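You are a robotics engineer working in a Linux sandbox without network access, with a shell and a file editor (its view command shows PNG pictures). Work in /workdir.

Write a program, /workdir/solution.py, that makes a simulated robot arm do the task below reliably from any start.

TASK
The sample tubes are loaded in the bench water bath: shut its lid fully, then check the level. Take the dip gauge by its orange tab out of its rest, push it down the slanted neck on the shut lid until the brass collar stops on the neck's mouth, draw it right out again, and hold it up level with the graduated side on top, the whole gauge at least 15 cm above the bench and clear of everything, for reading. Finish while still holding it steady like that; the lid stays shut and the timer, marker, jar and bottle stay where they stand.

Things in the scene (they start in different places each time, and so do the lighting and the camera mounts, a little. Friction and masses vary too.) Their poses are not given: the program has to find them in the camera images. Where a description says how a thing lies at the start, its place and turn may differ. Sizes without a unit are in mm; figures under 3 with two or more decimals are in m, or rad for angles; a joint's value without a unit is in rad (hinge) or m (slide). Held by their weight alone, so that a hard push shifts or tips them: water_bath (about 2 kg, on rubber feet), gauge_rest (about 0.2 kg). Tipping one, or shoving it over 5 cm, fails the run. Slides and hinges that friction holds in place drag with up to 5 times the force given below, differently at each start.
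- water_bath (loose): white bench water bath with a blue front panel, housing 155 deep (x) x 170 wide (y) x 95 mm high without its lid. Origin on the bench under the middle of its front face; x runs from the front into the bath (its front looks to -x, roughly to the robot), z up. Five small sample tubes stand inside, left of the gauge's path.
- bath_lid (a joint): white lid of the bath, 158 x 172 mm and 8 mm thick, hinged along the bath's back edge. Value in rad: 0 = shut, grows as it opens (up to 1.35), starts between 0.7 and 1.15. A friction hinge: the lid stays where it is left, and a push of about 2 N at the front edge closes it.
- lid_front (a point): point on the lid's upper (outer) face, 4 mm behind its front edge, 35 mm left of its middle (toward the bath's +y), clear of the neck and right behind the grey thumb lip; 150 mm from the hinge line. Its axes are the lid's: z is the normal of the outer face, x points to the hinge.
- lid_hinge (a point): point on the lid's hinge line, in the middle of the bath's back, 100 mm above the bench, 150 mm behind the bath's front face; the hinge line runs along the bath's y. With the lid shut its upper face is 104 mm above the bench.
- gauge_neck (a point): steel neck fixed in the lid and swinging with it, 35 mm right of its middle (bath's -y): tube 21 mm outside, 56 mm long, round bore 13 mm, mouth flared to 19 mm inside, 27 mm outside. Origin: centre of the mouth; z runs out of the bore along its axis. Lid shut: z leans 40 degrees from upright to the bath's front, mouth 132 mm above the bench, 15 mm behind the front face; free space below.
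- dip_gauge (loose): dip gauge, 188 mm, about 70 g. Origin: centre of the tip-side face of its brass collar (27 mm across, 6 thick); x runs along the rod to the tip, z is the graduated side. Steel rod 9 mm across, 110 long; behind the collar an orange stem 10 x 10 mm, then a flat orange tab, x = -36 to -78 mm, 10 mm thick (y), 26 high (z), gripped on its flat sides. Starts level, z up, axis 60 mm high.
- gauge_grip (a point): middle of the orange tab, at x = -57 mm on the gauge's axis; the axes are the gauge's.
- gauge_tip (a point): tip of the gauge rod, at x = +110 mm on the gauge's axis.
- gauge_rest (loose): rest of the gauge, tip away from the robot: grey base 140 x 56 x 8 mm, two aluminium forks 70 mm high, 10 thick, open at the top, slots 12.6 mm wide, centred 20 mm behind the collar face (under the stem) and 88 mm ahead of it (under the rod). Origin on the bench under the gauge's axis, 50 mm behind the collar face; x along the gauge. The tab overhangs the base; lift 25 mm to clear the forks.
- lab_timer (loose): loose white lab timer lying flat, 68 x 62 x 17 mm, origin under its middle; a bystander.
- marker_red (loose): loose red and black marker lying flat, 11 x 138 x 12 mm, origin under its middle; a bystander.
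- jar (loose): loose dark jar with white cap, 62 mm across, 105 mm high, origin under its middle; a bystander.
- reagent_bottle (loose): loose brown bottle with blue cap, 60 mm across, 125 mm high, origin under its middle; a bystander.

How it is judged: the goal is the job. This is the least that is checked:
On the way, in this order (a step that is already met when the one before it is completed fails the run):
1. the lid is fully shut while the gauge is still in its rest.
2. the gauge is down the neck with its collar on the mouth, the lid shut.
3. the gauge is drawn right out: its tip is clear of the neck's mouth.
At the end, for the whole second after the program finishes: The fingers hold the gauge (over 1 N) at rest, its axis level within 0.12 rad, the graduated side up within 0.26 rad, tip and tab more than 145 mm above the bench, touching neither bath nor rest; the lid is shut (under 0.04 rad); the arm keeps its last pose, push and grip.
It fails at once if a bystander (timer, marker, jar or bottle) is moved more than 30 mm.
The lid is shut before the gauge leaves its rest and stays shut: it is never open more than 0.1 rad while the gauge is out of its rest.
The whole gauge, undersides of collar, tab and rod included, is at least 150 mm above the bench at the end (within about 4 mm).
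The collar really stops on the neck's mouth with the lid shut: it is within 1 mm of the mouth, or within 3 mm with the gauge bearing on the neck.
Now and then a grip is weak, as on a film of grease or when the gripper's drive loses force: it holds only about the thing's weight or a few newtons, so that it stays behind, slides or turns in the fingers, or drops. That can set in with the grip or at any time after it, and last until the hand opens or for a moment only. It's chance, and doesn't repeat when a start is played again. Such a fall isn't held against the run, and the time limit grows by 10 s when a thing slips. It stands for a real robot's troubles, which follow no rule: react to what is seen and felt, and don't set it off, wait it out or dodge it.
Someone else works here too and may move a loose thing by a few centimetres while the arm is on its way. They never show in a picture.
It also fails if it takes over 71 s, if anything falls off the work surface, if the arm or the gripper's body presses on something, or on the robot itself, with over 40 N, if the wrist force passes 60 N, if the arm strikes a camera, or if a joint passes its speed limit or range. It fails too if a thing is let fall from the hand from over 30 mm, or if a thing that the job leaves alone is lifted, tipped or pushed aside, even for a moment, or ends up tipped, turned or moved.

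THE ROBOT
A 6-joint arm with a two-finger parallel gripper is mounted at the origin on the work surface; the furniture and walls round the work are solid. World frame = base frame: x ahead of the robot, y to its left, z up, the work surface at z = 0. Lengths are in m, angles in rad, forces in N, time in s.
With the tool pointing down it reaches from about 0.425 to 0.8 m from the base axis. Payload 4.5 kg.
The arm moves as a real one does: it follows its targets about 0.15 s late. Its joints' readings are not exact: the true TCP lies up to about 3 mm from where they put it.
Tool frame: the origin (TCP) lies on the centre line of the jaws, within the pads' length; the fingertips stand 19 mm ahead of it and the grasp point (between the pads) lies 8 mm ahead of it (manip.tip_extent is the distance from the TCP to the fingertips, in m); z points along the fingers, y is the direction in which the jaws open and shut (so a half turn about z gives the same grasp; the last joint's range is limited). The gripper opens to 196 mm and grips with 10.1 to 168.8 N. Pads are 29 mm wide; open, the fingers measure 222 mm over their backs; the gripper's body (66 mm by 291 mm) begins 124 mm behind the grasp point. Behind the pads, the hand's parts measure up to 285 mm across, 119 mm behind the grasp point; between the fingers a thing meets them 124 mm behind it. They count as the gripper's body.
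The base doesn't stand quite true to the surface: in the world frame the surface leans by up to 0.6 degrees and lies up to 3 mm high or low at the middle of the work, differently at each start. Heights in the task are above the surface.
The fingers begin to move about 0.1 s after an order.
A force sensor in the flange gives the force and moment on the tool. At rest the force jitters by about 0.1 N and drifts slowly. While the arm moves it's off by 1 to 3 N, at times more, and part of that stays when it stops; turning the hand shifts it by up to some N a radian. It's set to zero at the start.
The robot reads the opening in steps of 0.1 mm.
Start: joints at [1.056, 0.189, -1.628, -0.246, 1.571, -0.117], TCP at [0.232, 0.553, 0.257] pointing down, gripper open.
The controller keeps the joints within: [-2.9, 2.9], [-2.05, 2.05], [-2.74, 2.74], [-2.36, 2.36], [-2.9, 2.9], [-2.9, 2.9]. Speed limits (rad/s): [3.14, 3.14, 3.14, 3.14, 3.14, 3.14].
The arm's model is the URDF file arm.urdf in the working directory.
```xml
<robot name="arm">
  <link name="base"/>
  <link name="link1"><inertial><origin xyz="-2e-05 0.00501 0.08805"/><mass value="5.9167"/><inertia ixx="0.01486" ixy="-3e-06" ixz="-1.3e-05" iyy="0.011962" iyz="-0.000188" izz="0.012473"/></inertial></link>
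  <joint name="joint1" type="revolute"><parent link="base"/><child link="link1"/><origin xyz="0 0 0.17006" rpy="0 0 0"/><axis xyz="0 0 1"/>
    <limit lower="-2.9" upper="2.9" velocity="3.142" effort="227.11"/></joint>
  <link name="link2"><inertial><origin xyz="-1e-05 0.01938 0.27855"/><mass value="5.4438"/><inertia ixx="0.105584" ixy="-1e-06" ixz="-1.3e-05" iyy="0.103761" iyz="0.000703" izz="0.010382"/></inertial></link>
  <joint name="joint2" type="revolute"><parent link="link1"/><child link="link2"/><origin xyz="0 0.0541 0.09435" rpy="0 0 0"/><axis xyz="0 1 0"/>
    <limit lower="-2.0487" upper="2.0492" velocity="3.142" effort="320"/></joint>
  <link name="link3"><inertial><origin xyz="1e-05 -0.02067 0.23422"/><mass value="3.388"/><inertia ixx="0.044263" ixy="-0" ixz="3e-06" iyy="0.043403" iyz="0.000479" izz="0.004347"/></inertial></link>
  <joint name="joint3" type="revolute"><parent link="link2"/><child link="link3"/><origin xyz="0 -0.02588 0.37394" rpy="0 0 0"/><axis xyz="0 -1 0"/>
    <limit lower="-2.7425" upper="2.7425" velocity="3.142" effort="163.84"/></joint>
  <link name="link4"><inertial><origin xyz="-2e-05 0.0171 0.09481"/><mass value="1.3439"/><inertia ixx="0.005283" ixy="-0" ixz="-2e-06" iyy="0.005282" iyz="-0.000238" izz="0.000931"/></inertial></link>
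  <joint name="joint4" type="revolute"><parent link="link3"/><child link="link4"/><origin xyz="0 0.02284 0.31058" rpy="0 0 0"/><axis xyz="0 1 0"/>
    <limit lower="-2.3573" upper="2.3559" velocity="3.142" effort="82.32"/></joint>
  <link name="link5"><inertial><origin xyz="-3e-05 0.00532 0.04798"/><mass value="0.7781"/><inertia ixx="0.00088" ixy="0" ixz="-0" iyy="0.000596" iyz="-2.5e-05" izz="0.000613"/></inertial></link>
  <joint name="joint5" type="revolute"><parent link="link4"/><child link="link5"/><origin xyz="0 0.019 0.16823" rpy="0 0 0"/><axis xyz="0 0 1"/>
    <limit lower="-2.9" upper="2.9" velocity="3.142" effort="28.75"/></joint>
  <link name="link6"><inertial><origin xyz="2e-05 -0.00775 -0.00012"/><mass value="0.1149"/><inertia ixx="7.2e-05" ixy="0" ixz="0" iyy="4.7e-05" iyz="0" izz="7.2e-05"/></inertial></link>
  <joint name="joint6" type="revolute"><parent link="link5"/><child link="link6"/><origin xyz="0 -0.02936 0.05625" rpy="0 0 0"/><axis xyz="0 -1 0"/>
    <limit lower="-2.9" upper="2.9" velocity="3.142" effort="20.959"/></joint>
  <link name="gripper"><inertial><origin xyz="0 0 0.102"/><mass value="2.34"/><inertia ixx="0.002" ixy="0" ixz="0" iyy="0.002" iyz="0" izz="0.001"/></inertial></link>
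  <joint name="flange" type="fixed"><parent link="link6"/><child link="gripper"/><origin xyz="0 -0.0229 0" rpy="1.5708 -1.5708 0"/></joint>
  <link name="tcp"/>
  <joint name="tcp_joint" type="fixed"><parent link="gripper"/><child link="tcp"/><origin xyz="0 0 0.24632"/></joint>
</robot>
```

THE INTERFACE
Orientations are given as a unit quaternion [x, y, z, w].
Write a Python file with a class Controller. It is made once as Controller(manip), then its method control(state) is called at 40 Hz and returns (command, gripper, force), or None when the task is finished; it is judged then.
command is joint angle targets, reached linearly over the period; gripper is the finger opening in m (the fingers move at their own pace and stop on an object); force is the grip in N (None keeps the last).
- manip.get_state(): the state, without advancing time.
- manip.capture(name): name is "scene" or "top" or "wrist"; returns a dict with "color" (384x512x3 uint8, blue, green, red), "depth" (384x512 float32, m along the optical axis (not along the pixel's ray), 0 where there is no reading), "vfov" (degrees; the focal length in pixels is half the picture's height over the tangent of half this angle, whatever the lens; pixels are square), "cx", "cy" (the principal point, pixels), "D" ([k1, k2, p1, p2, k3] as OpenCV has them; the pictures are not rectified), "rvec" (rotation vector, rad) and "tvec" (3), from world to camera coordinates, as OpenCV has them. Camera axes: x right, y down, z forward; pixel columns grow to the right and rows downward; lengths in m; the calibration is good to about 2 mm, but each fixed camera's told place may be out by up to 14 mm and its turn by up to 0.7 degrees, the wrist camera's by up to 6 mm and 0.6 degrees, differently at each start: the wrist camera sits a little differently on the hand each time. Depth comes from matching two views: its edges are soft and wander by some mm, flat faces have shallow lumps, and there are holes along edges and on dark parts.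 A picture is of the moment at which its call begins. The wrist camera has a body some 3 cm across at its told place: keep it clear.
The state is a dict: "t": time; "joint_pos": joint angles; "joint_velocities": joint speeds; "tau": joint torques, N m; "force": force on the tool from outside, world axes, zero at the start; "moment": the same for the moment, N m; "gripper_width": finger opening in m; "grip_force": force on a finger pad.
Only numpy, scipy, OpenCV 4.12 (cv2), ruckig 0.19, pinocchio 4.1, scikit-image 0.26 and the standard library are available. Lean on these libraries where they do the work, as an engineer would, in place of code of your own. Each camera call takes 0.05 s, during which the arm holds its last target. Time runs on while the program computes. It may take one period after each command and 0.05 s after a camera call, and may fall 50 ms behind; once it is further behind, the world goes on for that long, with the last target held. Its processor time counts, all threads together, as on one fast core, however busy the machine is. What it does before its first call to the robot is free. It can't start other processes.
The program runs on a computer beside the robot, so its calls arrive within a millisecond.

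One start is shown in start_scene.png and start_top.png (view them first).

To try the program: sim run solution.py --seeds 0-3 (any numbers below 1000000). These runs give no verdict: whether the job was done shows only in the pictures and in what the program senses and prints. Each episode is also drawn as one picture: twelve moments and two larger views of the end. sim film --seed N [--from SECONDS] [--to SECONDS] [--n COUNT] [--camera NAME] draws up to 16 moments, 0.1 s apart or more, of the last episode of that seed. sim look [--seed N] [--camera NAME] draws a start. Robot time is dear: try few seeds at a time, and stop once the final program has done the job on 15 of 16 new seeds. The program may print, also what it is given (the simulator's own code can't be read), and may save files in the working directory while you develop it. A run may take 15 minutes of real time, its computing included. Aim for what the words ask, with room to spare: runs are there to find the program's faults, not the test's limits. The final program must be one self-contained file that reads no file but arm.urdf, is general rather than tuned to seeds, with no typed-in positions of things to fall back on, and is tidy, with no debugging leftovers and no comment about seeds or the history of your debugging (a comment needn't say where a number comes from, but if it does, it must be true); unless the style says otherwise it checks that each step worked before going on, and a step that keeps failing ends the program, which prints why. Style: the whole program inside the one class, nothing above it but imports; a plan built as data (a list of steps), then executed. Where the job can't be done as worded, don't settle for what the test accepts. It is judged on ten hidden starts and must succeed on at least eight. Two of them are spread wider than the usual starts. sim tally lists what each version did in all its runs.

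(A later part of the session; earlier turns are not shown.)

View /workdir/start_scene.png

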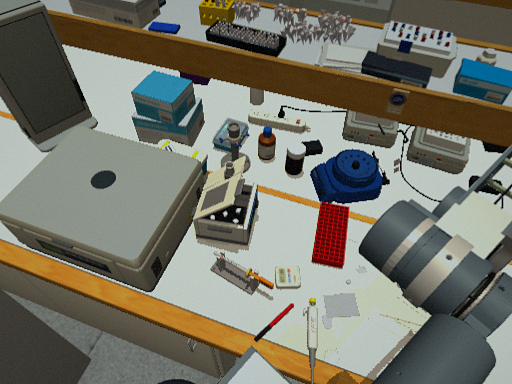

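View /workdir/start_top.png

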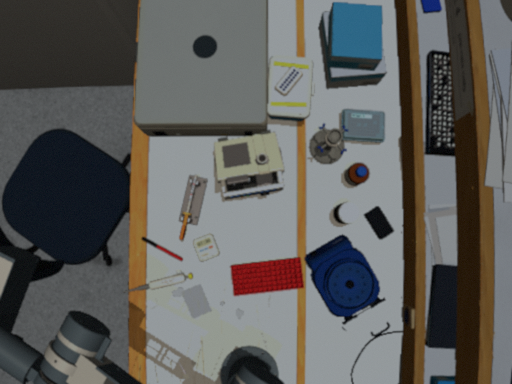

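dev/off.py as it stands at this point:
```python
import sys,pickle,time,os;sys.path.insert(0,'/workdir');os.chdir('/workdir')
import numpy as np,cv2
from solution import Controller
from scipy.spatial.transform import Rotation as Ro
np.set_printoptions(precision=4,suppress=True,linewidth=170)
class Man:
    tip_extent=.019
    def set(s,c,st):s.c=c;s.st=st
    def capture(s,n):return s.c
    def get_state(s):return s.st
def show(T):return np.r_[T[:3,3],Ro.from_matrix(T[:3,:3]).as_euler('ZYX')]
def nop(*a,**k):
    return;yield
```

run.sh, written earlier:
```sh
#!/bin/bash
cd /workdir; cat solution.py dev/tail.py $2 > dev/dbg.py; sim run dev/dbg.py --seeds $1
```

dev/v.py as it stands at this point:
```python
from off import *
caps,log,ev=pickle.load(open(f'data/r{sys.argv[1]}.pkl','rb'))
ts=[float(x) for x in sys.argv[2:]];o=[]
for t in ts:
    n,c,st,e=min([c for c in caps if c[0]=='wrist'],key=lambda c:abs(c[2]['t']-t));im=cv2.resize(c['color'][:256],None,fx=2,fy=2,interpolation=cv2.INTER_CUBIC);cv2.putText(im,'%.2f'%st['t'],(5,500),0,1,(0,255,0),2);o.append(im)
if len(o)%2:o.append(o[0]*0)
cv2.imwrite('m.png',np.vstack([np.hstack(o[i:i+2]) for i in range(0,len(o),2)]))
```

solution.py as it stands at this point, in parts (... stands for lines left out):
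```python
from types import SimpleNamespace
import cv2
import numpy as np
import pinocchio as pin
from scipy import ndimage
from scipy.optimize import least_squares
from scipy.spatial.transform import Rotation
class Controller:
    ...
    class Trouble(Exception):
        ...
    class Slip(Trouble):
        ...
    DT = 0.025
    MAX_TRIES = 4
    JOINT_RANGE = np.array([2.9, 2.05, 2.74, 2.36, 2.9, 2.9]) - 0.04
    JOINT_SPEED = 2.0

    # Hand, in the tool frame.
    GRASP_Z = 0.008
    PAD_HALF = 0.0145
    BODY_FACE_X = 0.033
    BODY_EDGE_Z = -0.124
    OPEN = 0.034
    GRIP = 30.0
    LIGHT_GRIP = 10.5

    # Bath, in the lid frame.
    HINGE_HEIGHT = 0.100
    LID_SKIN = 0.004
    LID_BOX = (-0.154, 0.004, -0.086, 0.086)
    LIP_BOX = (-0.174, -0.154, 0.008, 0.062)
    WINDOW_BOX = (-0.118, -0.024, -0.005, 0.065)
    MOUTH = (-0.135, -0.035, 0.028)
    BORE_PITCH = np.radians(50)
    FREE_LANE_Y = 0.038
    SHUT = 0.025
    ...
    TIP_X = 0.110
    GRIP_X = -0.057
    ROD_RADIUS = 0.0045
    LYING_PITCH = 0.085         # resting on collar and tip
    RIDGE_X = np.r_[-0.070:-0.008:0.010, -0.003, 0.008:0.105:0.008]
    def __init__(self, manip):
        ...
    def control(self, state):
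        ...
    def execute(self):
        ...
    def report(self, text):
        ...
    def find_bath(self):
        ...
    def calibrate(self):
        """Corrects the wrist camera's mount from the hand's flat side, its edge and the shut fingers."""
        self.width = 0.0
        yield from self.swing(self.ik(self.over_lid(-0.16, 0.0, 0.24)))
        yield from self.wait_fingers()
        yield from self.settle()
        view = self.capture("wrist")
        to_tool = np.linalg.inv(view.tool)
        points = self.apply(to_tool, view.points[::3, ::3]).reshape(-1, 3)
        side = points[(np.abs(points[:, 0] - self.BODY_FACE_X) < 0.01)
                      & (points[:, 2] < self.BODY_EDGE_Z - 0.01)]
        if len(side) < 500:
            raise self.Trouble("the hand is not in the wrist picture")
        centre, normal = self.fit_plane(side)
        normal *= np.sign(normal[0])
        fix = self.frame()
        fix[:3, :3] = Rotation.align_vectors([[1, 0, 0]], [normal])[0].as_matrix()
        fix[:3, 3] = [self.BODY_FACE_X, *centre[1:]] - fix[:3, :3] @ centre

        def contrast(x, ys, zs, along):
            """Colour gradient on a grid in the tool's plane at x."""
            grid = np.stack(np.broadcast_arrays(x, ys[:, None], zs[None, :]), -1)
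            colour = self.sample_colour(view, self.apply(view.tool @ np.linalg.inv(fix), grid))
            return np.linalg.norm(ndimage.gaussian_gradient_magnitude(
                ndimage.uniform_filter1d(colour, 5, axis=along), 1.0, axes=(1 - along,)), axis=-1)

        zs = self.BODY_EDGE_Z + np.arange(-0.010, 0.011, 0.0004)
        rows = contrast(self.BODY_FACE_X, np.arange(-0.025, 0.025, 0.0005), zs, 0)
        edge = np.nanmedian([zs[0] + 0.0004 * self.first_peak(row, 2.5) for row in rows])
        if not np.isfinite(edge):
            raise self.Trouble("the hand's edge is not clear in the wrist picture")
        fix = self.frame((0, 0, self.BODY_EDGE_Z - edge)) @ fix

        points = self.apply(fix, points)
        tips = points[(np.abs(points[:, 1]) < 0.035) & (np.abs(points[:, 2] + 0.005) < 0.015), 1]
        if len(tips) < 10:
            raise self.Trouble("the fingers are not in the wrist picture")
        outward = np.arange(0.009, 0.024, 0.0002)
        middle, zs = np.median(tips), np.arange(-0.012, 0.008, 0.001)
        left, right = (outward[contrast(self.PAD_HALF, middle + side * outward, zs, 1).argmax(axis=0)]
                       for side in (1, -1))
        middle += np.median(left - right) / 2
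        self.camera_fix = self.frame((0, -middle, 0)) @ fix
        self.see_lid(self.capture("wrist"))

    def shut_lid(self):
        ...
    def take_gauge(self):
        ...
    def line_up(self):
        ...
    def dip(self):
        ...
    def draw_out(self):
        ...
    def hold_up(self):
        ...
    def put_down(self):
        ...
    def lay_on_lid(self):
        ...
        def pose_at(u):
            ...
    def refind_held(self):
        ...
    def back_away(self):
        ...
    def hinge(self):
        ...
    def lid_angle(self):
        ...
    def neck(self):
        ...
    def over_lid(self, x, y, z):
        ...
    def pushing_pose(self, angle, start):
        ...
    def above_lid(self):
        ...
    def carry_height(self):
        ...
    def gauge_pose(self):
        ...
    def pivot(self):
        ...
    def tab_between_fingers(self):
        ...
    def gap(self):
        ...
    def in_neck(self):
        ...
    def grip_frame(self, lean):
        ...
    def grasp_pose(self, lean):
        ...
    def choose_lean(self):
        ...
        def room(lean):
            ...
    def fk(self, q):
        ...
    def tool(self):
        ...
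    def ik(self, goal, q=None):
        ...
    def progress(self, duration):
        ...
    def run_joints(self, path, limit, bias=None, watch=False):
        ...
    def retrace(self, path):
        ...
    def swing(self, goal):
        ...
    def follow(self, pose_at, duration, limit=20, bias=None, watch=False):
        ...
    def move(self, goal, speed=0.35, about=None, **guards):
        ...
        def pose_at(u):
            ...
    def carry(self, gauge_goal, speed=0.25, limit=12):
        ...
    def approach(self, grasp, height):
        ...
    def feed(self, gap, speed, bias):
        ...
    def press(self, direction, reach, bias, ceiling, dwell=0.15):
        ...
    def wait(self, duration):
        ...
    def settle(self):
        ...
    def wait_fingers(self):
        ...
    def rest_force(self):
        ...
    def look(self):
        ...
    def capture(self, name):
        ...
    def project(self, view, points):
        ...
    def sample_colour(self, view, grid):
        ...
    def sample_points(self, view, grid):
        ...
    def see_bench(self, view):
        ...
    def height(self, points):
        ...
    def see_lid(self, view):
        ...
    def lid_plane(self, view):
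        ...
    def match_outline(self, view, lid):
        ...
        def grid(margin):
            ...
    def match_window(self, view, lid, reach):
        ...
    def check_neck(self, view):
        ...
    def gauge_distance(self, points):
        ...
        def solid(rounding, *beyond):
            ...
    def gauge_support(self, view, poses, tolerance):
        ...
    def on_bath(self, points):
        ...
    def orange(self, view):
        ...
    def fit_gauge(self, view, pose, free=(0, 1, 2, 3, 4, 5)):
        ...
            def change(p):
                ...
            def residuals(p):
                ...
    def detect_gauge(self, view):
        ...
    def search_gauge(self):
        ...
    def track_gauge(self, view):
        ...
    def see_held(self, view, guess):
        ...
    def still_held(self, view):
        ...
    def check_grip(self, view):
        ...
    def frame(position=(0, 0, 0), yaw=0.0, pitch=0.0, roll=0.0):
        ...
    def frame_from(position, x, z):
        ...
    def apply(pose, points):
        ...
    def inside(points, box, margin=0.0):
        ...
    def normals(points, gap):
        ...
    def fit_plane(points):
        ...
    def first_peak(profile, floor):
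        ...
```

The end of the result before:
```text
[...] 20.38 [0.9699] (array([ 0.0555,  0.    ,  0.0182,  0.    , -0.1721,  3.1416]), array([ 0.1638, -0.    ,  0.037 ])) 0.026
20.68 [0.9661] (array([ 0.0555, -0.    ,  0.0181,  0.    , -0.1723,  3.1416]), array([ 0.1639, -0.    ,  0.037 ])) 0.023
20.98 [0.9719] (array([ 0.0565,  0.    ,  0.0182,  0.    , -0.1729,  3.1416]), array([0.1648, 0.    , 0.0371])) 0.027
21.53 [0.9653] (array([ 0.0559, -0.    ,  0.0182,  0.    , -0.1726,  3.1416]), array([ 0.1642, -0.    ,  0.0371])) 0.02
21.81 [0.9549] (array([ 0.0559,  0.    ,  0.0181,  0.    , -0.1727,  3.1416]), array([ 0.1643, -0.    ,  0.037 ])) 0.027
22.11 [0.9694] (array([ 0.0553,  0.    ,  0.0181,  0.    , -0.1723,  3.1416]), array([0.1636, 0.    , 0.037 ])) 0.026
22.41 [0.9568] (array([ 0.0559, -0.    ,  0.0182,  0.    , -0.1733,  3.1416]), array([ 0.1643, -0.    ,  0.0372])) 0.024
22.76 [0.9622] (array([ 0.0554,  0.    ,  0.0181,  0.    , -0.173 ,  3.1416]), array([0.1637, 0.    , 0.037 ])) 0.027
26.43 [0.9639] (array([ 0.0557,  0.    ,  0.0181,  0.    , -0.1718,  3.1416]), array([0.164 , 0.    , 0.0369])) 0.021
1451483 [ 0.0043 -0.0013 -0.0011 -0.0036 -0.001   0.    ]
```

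```bash
cd /workdir; sed 's/^        middle += np.median(left - right) \/ 2/        print(middle,len(tips),left,right)\n&/' solution.py > /tmp/solution.py; sed 's#^from off import \*#from off import *\nimport importlib.util as u;sp=u.spec_from_file_location("x","/tmp/solution.py");x=u.module_from_spec(sp);sp.loader.exec_module(x);Controller=x.Controller#; /for x in caps/,$d' dev/k.py > dev/k2.py; python3 dev/k2.py 8895480 1451483;  python3 dev/v.py 8895480 2.3 2.5
```

View /workdir/m.png

```text
-0.003743350083591219 31 [0.0182 0.0182 0.0184 0.0186 0.0186 0.0186 0.0188 0.0188 0.0188 0.0188 0.0186 0.0186 0.0186 0.0188 0.0196 0.0198 0.02   0.02   0.0202 0.0202] [0.0136 0.0136 0.0136 0.0136 0.0136 0.0136 0.0136 0.0136 0.0136 0.0136 0.0136 0.0132 0.013  0.013  0.013  0.013  0.013  0.013  0.013  0.013 ]
8895480 [0.0021 0.001  0.0011 0.0042 0.0011 0.    ]
0.002487260919897921 32 [0.0118 0.0118 0.0118 0.0118 0.0118 0.0118 0.0116 0.0116 0.0116 0.0116 0.0116 0.0116 0.0114 0.0114 0.0114 0.0114 0.0114 0.0114 0.0116 0.0116] [0.014  0.014  0.0138 0.0138 0.0138 0.0138 0.0138 0.0138 0.0138 0.0138 0.0138 0.0138 0.0138 0.0138 0.0138 0.0138 0.0138 0.0138 0.0138 0.0138]
1451483 [ 0.0043 -0.0013 -0.0011 -0.0036 -0.001   0.    ]
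```

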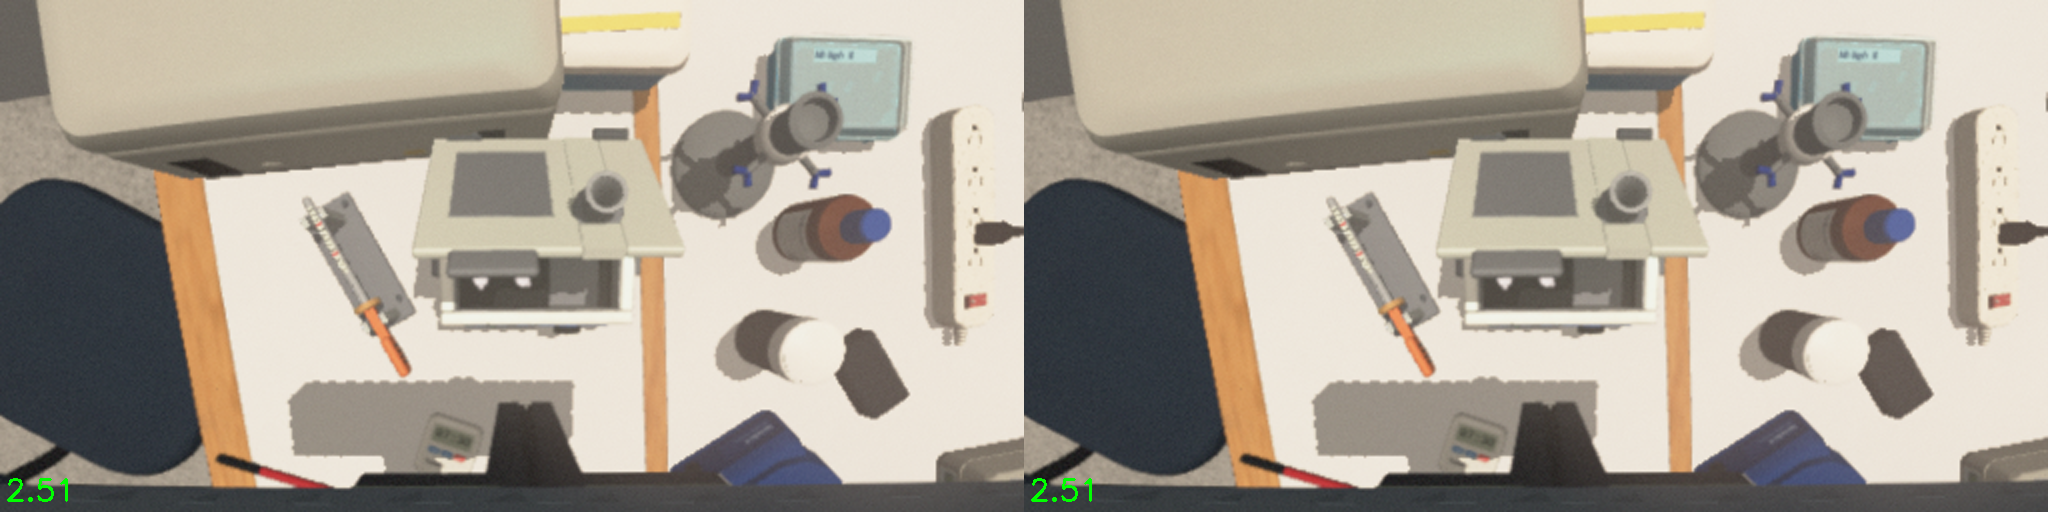

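```bash
cd /workdir; python3 - <<'E'
s=open('solution.py').read()
i=s.index("        outward = np.arange(0.009");j=s.index("        self.camera_fix = self.frame((0, -middle")
s=s[:i]+'''        outward = np.arange(0.008, 0.019, 0.0002)
        middle, zs = np.median(tips), np.arange(-0.018, 0.010, 0.001)
        left, right = np.array([[outward[0] + 0.0002 * self.first_peak(row, 4)
                                 for row in contrast(self.PAD_HALF, middle + side * outward, zs, 1).T]
                                for side in (1, -1)])
        sound = np.abs(left + right - self.SHUT_FINGERS) < 0.0012
        if sound.sum() >= 3:
            middle += np.median((left - right)[sound]) / 2
'''+s[j:]
s=s.replace("    BODY_FACE_X =","    SHUT_FINGERS = 0.0257       # width over both fingertips\n    BODY_FACE_X =")
open('solution.py','w').write(s)
E
sed '/for x in caps/,$d' dev/k.py > dev/k2.py; python3 dev/k2.py 8895480 1451483; dev/run.sh 2-5
```

```text
8895480 [0.0021 0.0041 0.0011 0.0042 0.0011 0.    ]
1451483 [ 0.0043 -0.0012 -0.0011 -0.0036 -0.001   0.    ]
seed 2: stopped at 37.78 s: the program stopped with an error, or used up its computing time (37.78 s, 0.43 s of it while the program computed)
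  peaks (forces smoothed over 0.04 s; joint_speed as a share of its limit): {'wrist_N': 23.01, 'joint_speed': 0.52}; upsets: ['water_bath was moved 19 mm at 5.1 s']
  printed:
    Traceback (most recent call last):
      File "/workdir/dev/dbg.py", line 973, in control
        s.sv=1;print('tag',s.tag,'fix',None if s.camera_fix is None else _s(s.camera_fix));pickle.dump((s.caps,s.log,s.ev),open(f'data/r{s.tag}.pkl','wb'))
                                                                                           ~~~~~~~~~~~^^^^^^^^^^^^^^^^^^^^^^^^^^^^^^^^^^^^^^^^^^^^^^^^^^^^^
    OSError: [Errno 27] File too large
    [  0.0 s] find the bath
    [  0.0 s] calibrate the wrist camera
       lid 1.8 [611.0, 183.8, 218.0, 172.7, 85.4, 169.5] 0.783
    [  1.8 s] shut the lid
       lid 2.8 [609.8, 184.3, 218.6, 174.1, 85.5, 171.0] 0.78
       press True travel 4.0 peak 22.8 end [-15.6  -4.2  16.1]
       lid 9.4 [544.9, 199.4, 133.1, 4.0, 49.7, 0.9] -0.001
    [  9.4 s] take the gauge
       gauge 11.2 [608.9, -43.9, 59.1, -12.9, -0.3, -0.0] 60.4
       gauge 12.1 [608.6, -44.2, 59.2, -11.6, -0.2, -0.1] 60.4
       gauge 12.8 [608.8, -44.2, 59.2, -11.5, -0.3, -0.1] 60.5
       gauge 13.7 [608.8, -44.2, 59.2, -11.5, -0.3, -0.1] 60.4
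       held 14.2 [54.8, 0.0, 22.7, 0.0, -15.1, 180.0] 0.0099 30.0
    [ 16.4 s] line up with the neck
       lid 19.7 [544.3, 199.4, 133.2, 4.0, 49.8, 0.9] 0.001
       lid 21.5 [544.4, 198.7, 132.7, 3.8, 49.2, 0.8] -0.01
    [ 22.9 s] push the gauge down
       feed 0.114 moved [12. -0. -0.] f [-0.6 -0.6 -0.6] [0.5 0.5 0.3]
       feed 0.099 moved [15. -0. -0.] f [-0.8 -0.7 -0.9] [1.1 0.4 0.7]
       feed 0.08 moved [19. -0. -0.] f [-0.4 -0.8 -1.2] [0.6 0.3 0.3]
       feed 0.004 moved [76. -0. -0.] f [-1.3 -0.9 -1.1] [0.8 0.8 0.3]
       press True travel 3.0 peak 11.0 end [-7.  -1.1  7.8]
    [ 30.3 s] draw the gauge out
       feed 0.045 moved [-36.  -0.  -0.] f [-0.4 -0.3 -0.8] [0.7 1.3 0.5]
       feed 0.085 moved [-40.  -0.  -0.] f [-0.8 -0.5 -1. ] [0.9 0.8 0.3]
       feed 0.13 moved [-45.  -0.  -0.] f [-0.9 -0.6 -0.8] [1.  0.9 0.8]
    [ 34.7 s] hold the gauge up
       lid 37.3 [544.3, 199.7, 133.1, 4.0, 49.8, 1.1] 0.0
    [ 37.7 s] done
    tag 6250527 fix [4.4, -1.3, -0.7, -0.2, -0.0, 0.0]
seed 3: stopped at 38.64 s: the program stopped with an error, or used up its computing time (38.64 s, 0.67 s of it while the program computed)
  peaks (forces smoothed over 0.04 s; joint_speed as a share of its limit): {'wrist_N': 18.29, 'joint_speed': 0.42}; upsets: ['water_bath was moved 25 mm at 3.4 s']
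  printed:
    Traceback (most recent call last):
      File "/workdir/dev/dbg.py", line 973, in control
        s.sv=1;print('tag',s.tag,'fix',None if s.camera_fix is None else _s(s.camera_fix));pickle.dump((s.caps,s.log,s.ev),open(f'data/r{s.tag}.pkl','wb'))
                                                                                           ~~~~~~~~~~~^^^^^^^^^^^^^^^^^^^^^^^^^^^^^^^^^^^^^^^^^^^^^^^^^^^^^
    OSError: [Errno 27] File too large
    [  0.0 s] find the bath
    [  0.0 s] calibrate the wrist camera
       lid 2.7 [569.4, -89.7, 227.0, 178.7, 75.8, 177.3] 0.96
    [  2.7 s] shut the lid
    [  3.9 s] shut the lid: the lid's window is not clear in the picture
    [  3.9 s] shut the lid
       lid 4.3 [556.6, -68.0, 226.5, 178.2, 75.5, 177.0] 0.965
       lid 5.0 [556.4, -67.9, 226.7, 178.5, 75.5, 177.1] 0.963
       press True travel 2.6 peak 18.9 end [-11.6   0.4  14.6]
       lid 11.5 [473.8, -70.4, 130.1, 2.5, 49.2, 1.2] -0.0
    [ 11.5 s] take the gauge
       gauge 13.4 [490.4, 183.3, 58.5, -3.7, -0.6, -0.1] 58.3
       gauge 14.2 [490.7, 183.0, 58.4, -3.7, -0.7, -0.1] 58.2
       gauge 15.0 [491.0, 182.8, 58.4, -3.8, -0.7, -0.1] 58.2
       gauge 15.9 [490.6, 182.8, 58.2, -4.0, -0.8, -0.1] 58.0
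       held 16.4 [56.3, 0.0, 13.1, 0.0, -4.9, 180.0] 0.0099 30.0
    [ 18.6 s] line up with the neck
       lid 20.5 [473.1, -70.1, 129.8, 2.4, 49.2, 1.3] -0.001
       lid 22.3 [472.9, -71.1, 129.8, 1.4, 48.3, 0.8] -0.016
    [ 23.7 s] push the gauge down
       feed 0.114 moved [12.  0. -0.] f [-0.9 -1.2 -0.6] [0.2 0.3 0.3]
       feed 0.099 moved [15.  0. -0.] f [-0.6 -1.  -0.5] [0.6 0.5 0.6]
       feed 0.08 moved [19.  0. -0.] f [-0.8 -1.2 -0.5] [0.2 0.1 0.6]
       feed 0.004 moved [76.  0. -0.] f [-0.9 -1.4 -1. ] [0.6 0.4 0.7]
       press True travel 3.1 peak 11.0 end [-6.3 -0.5  8.9]
    [ 31.1 s] draw the gauge out
       feed 0.045 moved [-36.1   0.   -0. ] f [-1.1 -1.1 -0.5] [0.7 0.5 1. ]
       feed 0.085 moved [-40.   0.  -0.] f [-0.9 -0.8 -0.4] [0.9 0.7 0.6]
       feed 0.13 moved [-45.   0.  -0.] f [-1.  -0.7 -0.8] [0.8 0.6 1.1]
    [ 35.6 s] hold the gauge up
       lid 38.2 [473.5, -70.5, 129.8, 2.4, 49.2, 1.2] -0.001
    [ 38.6 s] done
    tag 9722084 fix [-0.1, 0.4, 2.8, 0.1, 0.1, 0.0]
seed 4: stopped at 47.85 s: the program stopped with an error, or used up its computing time (47.85 s, 0.53 s of it while the program computed)
  peaks (forces smoothed over 0.04 s; joint_speed as a share of its limit): {'wrist_N': 15.86, 'joint_speed': 0.52}
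  printed:
    Traceback (most recent call last):
      File "/workdir/dev/dbg.py", line 973, in control
        s.sv=1;print('tag',s.tag,'fix',None if s.camera_fix is None else _s(s.camera_fix));pickle.dump((s.caps,s.log,s.ev),open(f'data/r{s.tag}.pkl','wb'))
                                                                                           ~~~~~~~~~~~^^^^^^^^^^^^^^^^^^^^^^^^^^^^^^^^^^^^^^^^^^^^^^^^^^^^^
    OSError: [Errno 27] File too large
    [  0.0 s] find the bath
    [  0.0 s] calibrate the wrist camera
       lid 1.8 [611.6, 199.7, 221.6, -173.9, 83.9, 177.8] 0.798
    [  1.8 s] shut the lid
       lid 3.0 [611.7, 199.7, 221.3, -175.9, 83.8, 175.7] 0.801
       press True travel 3.1 peak 14.9 end [-9.1 -3.4 11. ]
       lid 9.4 [548.3, 190.2, 135.1, 9.2, 50.2, 0.9] -0.002
    [  9.4 s] take the gauge
       gauge 14.6 [533.5, -17.4, 62.8, 20.5, 0.1, -0.0] 60.8
       gauge 15.4 [533.6, -17.7, 62.9, 20.5, 0.1, -0.0] 60.8
       gauge 21.1 [534.1, -18.1, 63.8, 21.3, 0.0, -0.0] 61.8
       gauge 22.0 [534.0, -18.3, 63.6, 21.5, 0.1, -0.0] 61.5
       gauge 22.7 [534.4, -18.4, 63.4, 21.5, -0.0, -0.0] 61.4
       gauge 23.6 [534.6, -19.2, 63.3, 22.7, -0.0, -0.0] 61.3
       gauge 24.1 [534.7, -19.2, 63.3, 22.6, 0.1, -0.0] 61.3
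       held 24.7 [54.9, 0.0, 22.7, 0.0, -15.0, 180.0] 0.0099 30.0
    [ 26.9 s] line up with the neck
       lid 29.8 [548.0, 189.8, 135.0, 9.2, 50.3, 0.9] 0.0
       lid 31.6 [548.2, 189.0, 135.1, 8.7, 49.8, 0.7] -0.009
    [ 32.9 s] push the gauge down
       feed 0.114 moved [12. -0. -0.] f [-0.4 -0.9 -0.4] [0.6 0.2 0.8]
       feed 0.099 moved [15. -0. -0.] f [-0.3 -0.9 -0.7] [0.9 0.3 1.2]
       feed 0.08 moved [19. -0. -0.] f [-0.5 -0.6 -0.2] [0.7 0.8 0.8]
       feed 0.004 moved [76. -0. -0.] f [-0.5 -1.  -0.7] [1.2 0.5 0.9]
       press True travel 3.3 peak 10.9 end [-6.5 -0.5  8.3]
    [ 40.4 s] draw the gauge out
       feed 0.045 moved [-36.3  -0.   -0. ] f [-1.4 -0.5 -0.1] [0.9 0.7 1.1]
       feed 0.085 moved [-40.  -0.  -0.] f [-1.3 -0.4 -0.9] [0.6 0.8 1.3]
       feed 0.13 moved [-45.  -0.  -0.] f [-1.3 -0.7 -0.3] [1.  1.  1.3]
    [ 44.9 s] hold the gauge up
       lid 47.5 [548.3, 189.9, 135.1, 9.3, 50.3, 0.8] 0.0
    [ 47.8 s] done
    tag 6207914 fix [-1.6, -0.0, -3.9, 0.4, 0.1, 0.0]
seed 5: stopped at 38.69 s: the program stopped with an error, or used up its computing time (38.69 s, 0.37 s of it while the program computed)
  peaks (forces smoothed over 0.04 s; joint_speed as a share of its limit): {'wrist_N': 21.55, 'joint_speed': 0.48}
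  printed:
    Traceback (most recent call last):
      File "/workdir/dev/dbg.py", line 973, in control
        s.sv=1;print('tag',s.tag,'fix',None if s.camera_fix is None else _s(s.camera_fix));pickle.dump((s.caps,s.log,s.ev),open(f'data/r{s.tag}.pkl','wb'))
                                                                                           ~~~~~~~~~~~^^^^^^^^^^^^^^^^^^^^^^^^^^^^^^^^^^^^^^^^^^^^^^^^^^^^^
    OSError: [Errno 27] File too large
    [  0.0 s] find the bath
    [  0.0 s] calibrate the wrist camera
       lid 1.8 [591.1, 178.6, 217.1, 157.1, 87.2, 159.9] 0.744
    [  1.8 s] shut the lid
       lid 2.8 [591.6, 178.7, 217.1, 156.3, 86.8, 159.0] 0.749
       press True travel 5.2 peak 21.2 end [-14.6  -3.   15. ]
       lid 9.5 [534.2, 181.7, 134.5, -1.3, 49.9, 1.4] -0.001
    [  9.5 s] take the gauge
       gauge 11.5 [528.7, -89.4, 59.6, -28.0, 0.0, 0.1] 60.6
       gauge 12.4 [528.5, -89.7, 59.3, -27.3, 0.1, 0.1] 60.3
       gauge 13.1 [528.3, -89.8, 59.1, -27.5, 0.0, 0.1] 60.1
       gauge 14.0 [528.5, -90.1, 58.8, -27.5, -0.1, 0.1] 59.8
       held 14.6 [56.3, 0.0, 18.2, 0.0, -10.0, 180.0] 0.0099 30.0
    [ 16.8 s] line up with the neck
       lid 20.5 [533.9, 181.6, 134.2, -1.1, 50.0, 1.5] 0.0
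       lid 22.3 [533.4, 180.8, 134.3, -1.8, 49.2, 1.2] -0.014
    [ 23.7 s] push the gauge down
       feed 0.114 moved [12. -0. -0.] f [-1.1 -0.3 -0.3] [0.3 1.2 0.3]
       feed 0.099 moved [15. -0. -0.] f [-0.9 -0.  -0.4] [0.7 1.  1. ]
       feed 0.08 moved [19. -0. -0.] f [-1.4 -0.2 -0.6] [0.5 1.2 0.8]
       feed 0.004 moved [76. -0. -0.] f [-1.5 -0.4 -0.6] [0.7 1.2 1. ]
       press True travel 3.8 peak 11.2 end [-6.3  0.3  8.7]
    [ 31.3 s] draw the gauge out
       feed 0.045 moved [-36.8  -0.   -0. ] f [-0.3 -0.6 -0.9] [1.3 1.  0.8]
       feed 0.085 moved [-40.  -0.  -0.] f [-0.9 -0.2 -0.7] [1.1 1.  0.8]
       feed 0.13 moved [-45.  -0.  -0.] f [-0.7 -0.3 -0.7] [1.  1.1 0.3]
    [ 35.7 s] hold the gauge up
       lid 38.3 [533.6, 182.3, 134.0, -1.5, 49.9, 1.5] -0.002
    [ 38.6 s] done
    tag 7040580 fix [-4.8, -1.2, -1.0, -0.2, -0.1, 0.0]
seed 2 drawn, picture: /workdir/pics/film_8_2.png
seed 3 drawn, picture: /workdir/pics/film_8_3.png
seed 4 drawn, picture: /workdir/pics/film_8_4.png
seed 5 drawn, picture: /workdir/pics/film_8_5.png
4 run
```

View /workdir/pics/film_8_4.png

```bash
cd /workdir; ls -la data; sim film --seed 4 --from 9 --to 22 --n 16
```

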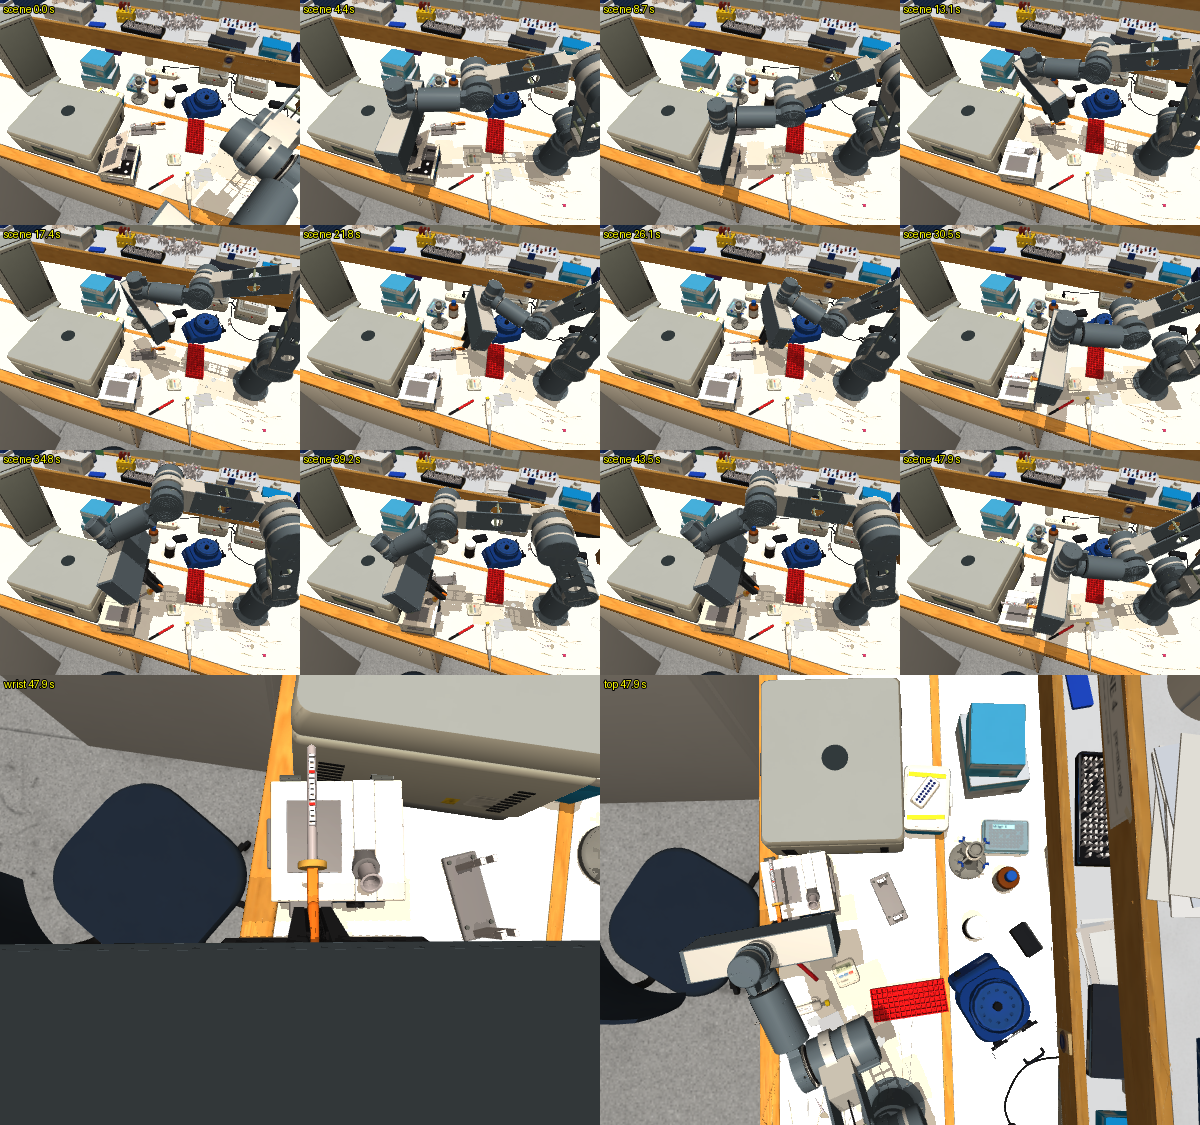

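```text
total 365704
drwxr-xr-x 2 agent agent     4096 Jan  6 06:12 .
drwxr-xr-x 5 agent agent     4096 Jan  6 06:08 ..
-rw-r--r-- 1 agent agent  4130439 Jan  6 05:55 p0.pkl
-rw-r--r-- 1 agent agent 15505901 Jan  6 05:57 p1.pkl
-rw-r--r-- 1 agent agent 39094700 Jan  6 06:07 r1451483.pkl
-rw-r--r-- 1 agent agent 67108864 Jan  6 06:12 r6207914.pkl
-rw-r--r-- 1 agent agent 67108864 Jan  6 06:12 r6250527.pkl
-rw-r--r-- 1 agent agent 67108864 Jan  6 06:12 r7040580.pkl
-rw-r--r-- 1 agent agent 47297342 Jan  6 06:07 r8895480.pkl
-rw-r--r-- 1 agent agent 67108864 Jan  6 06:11 r9722084.pkl
picture: /workdir/pics/part_0_4.png
```

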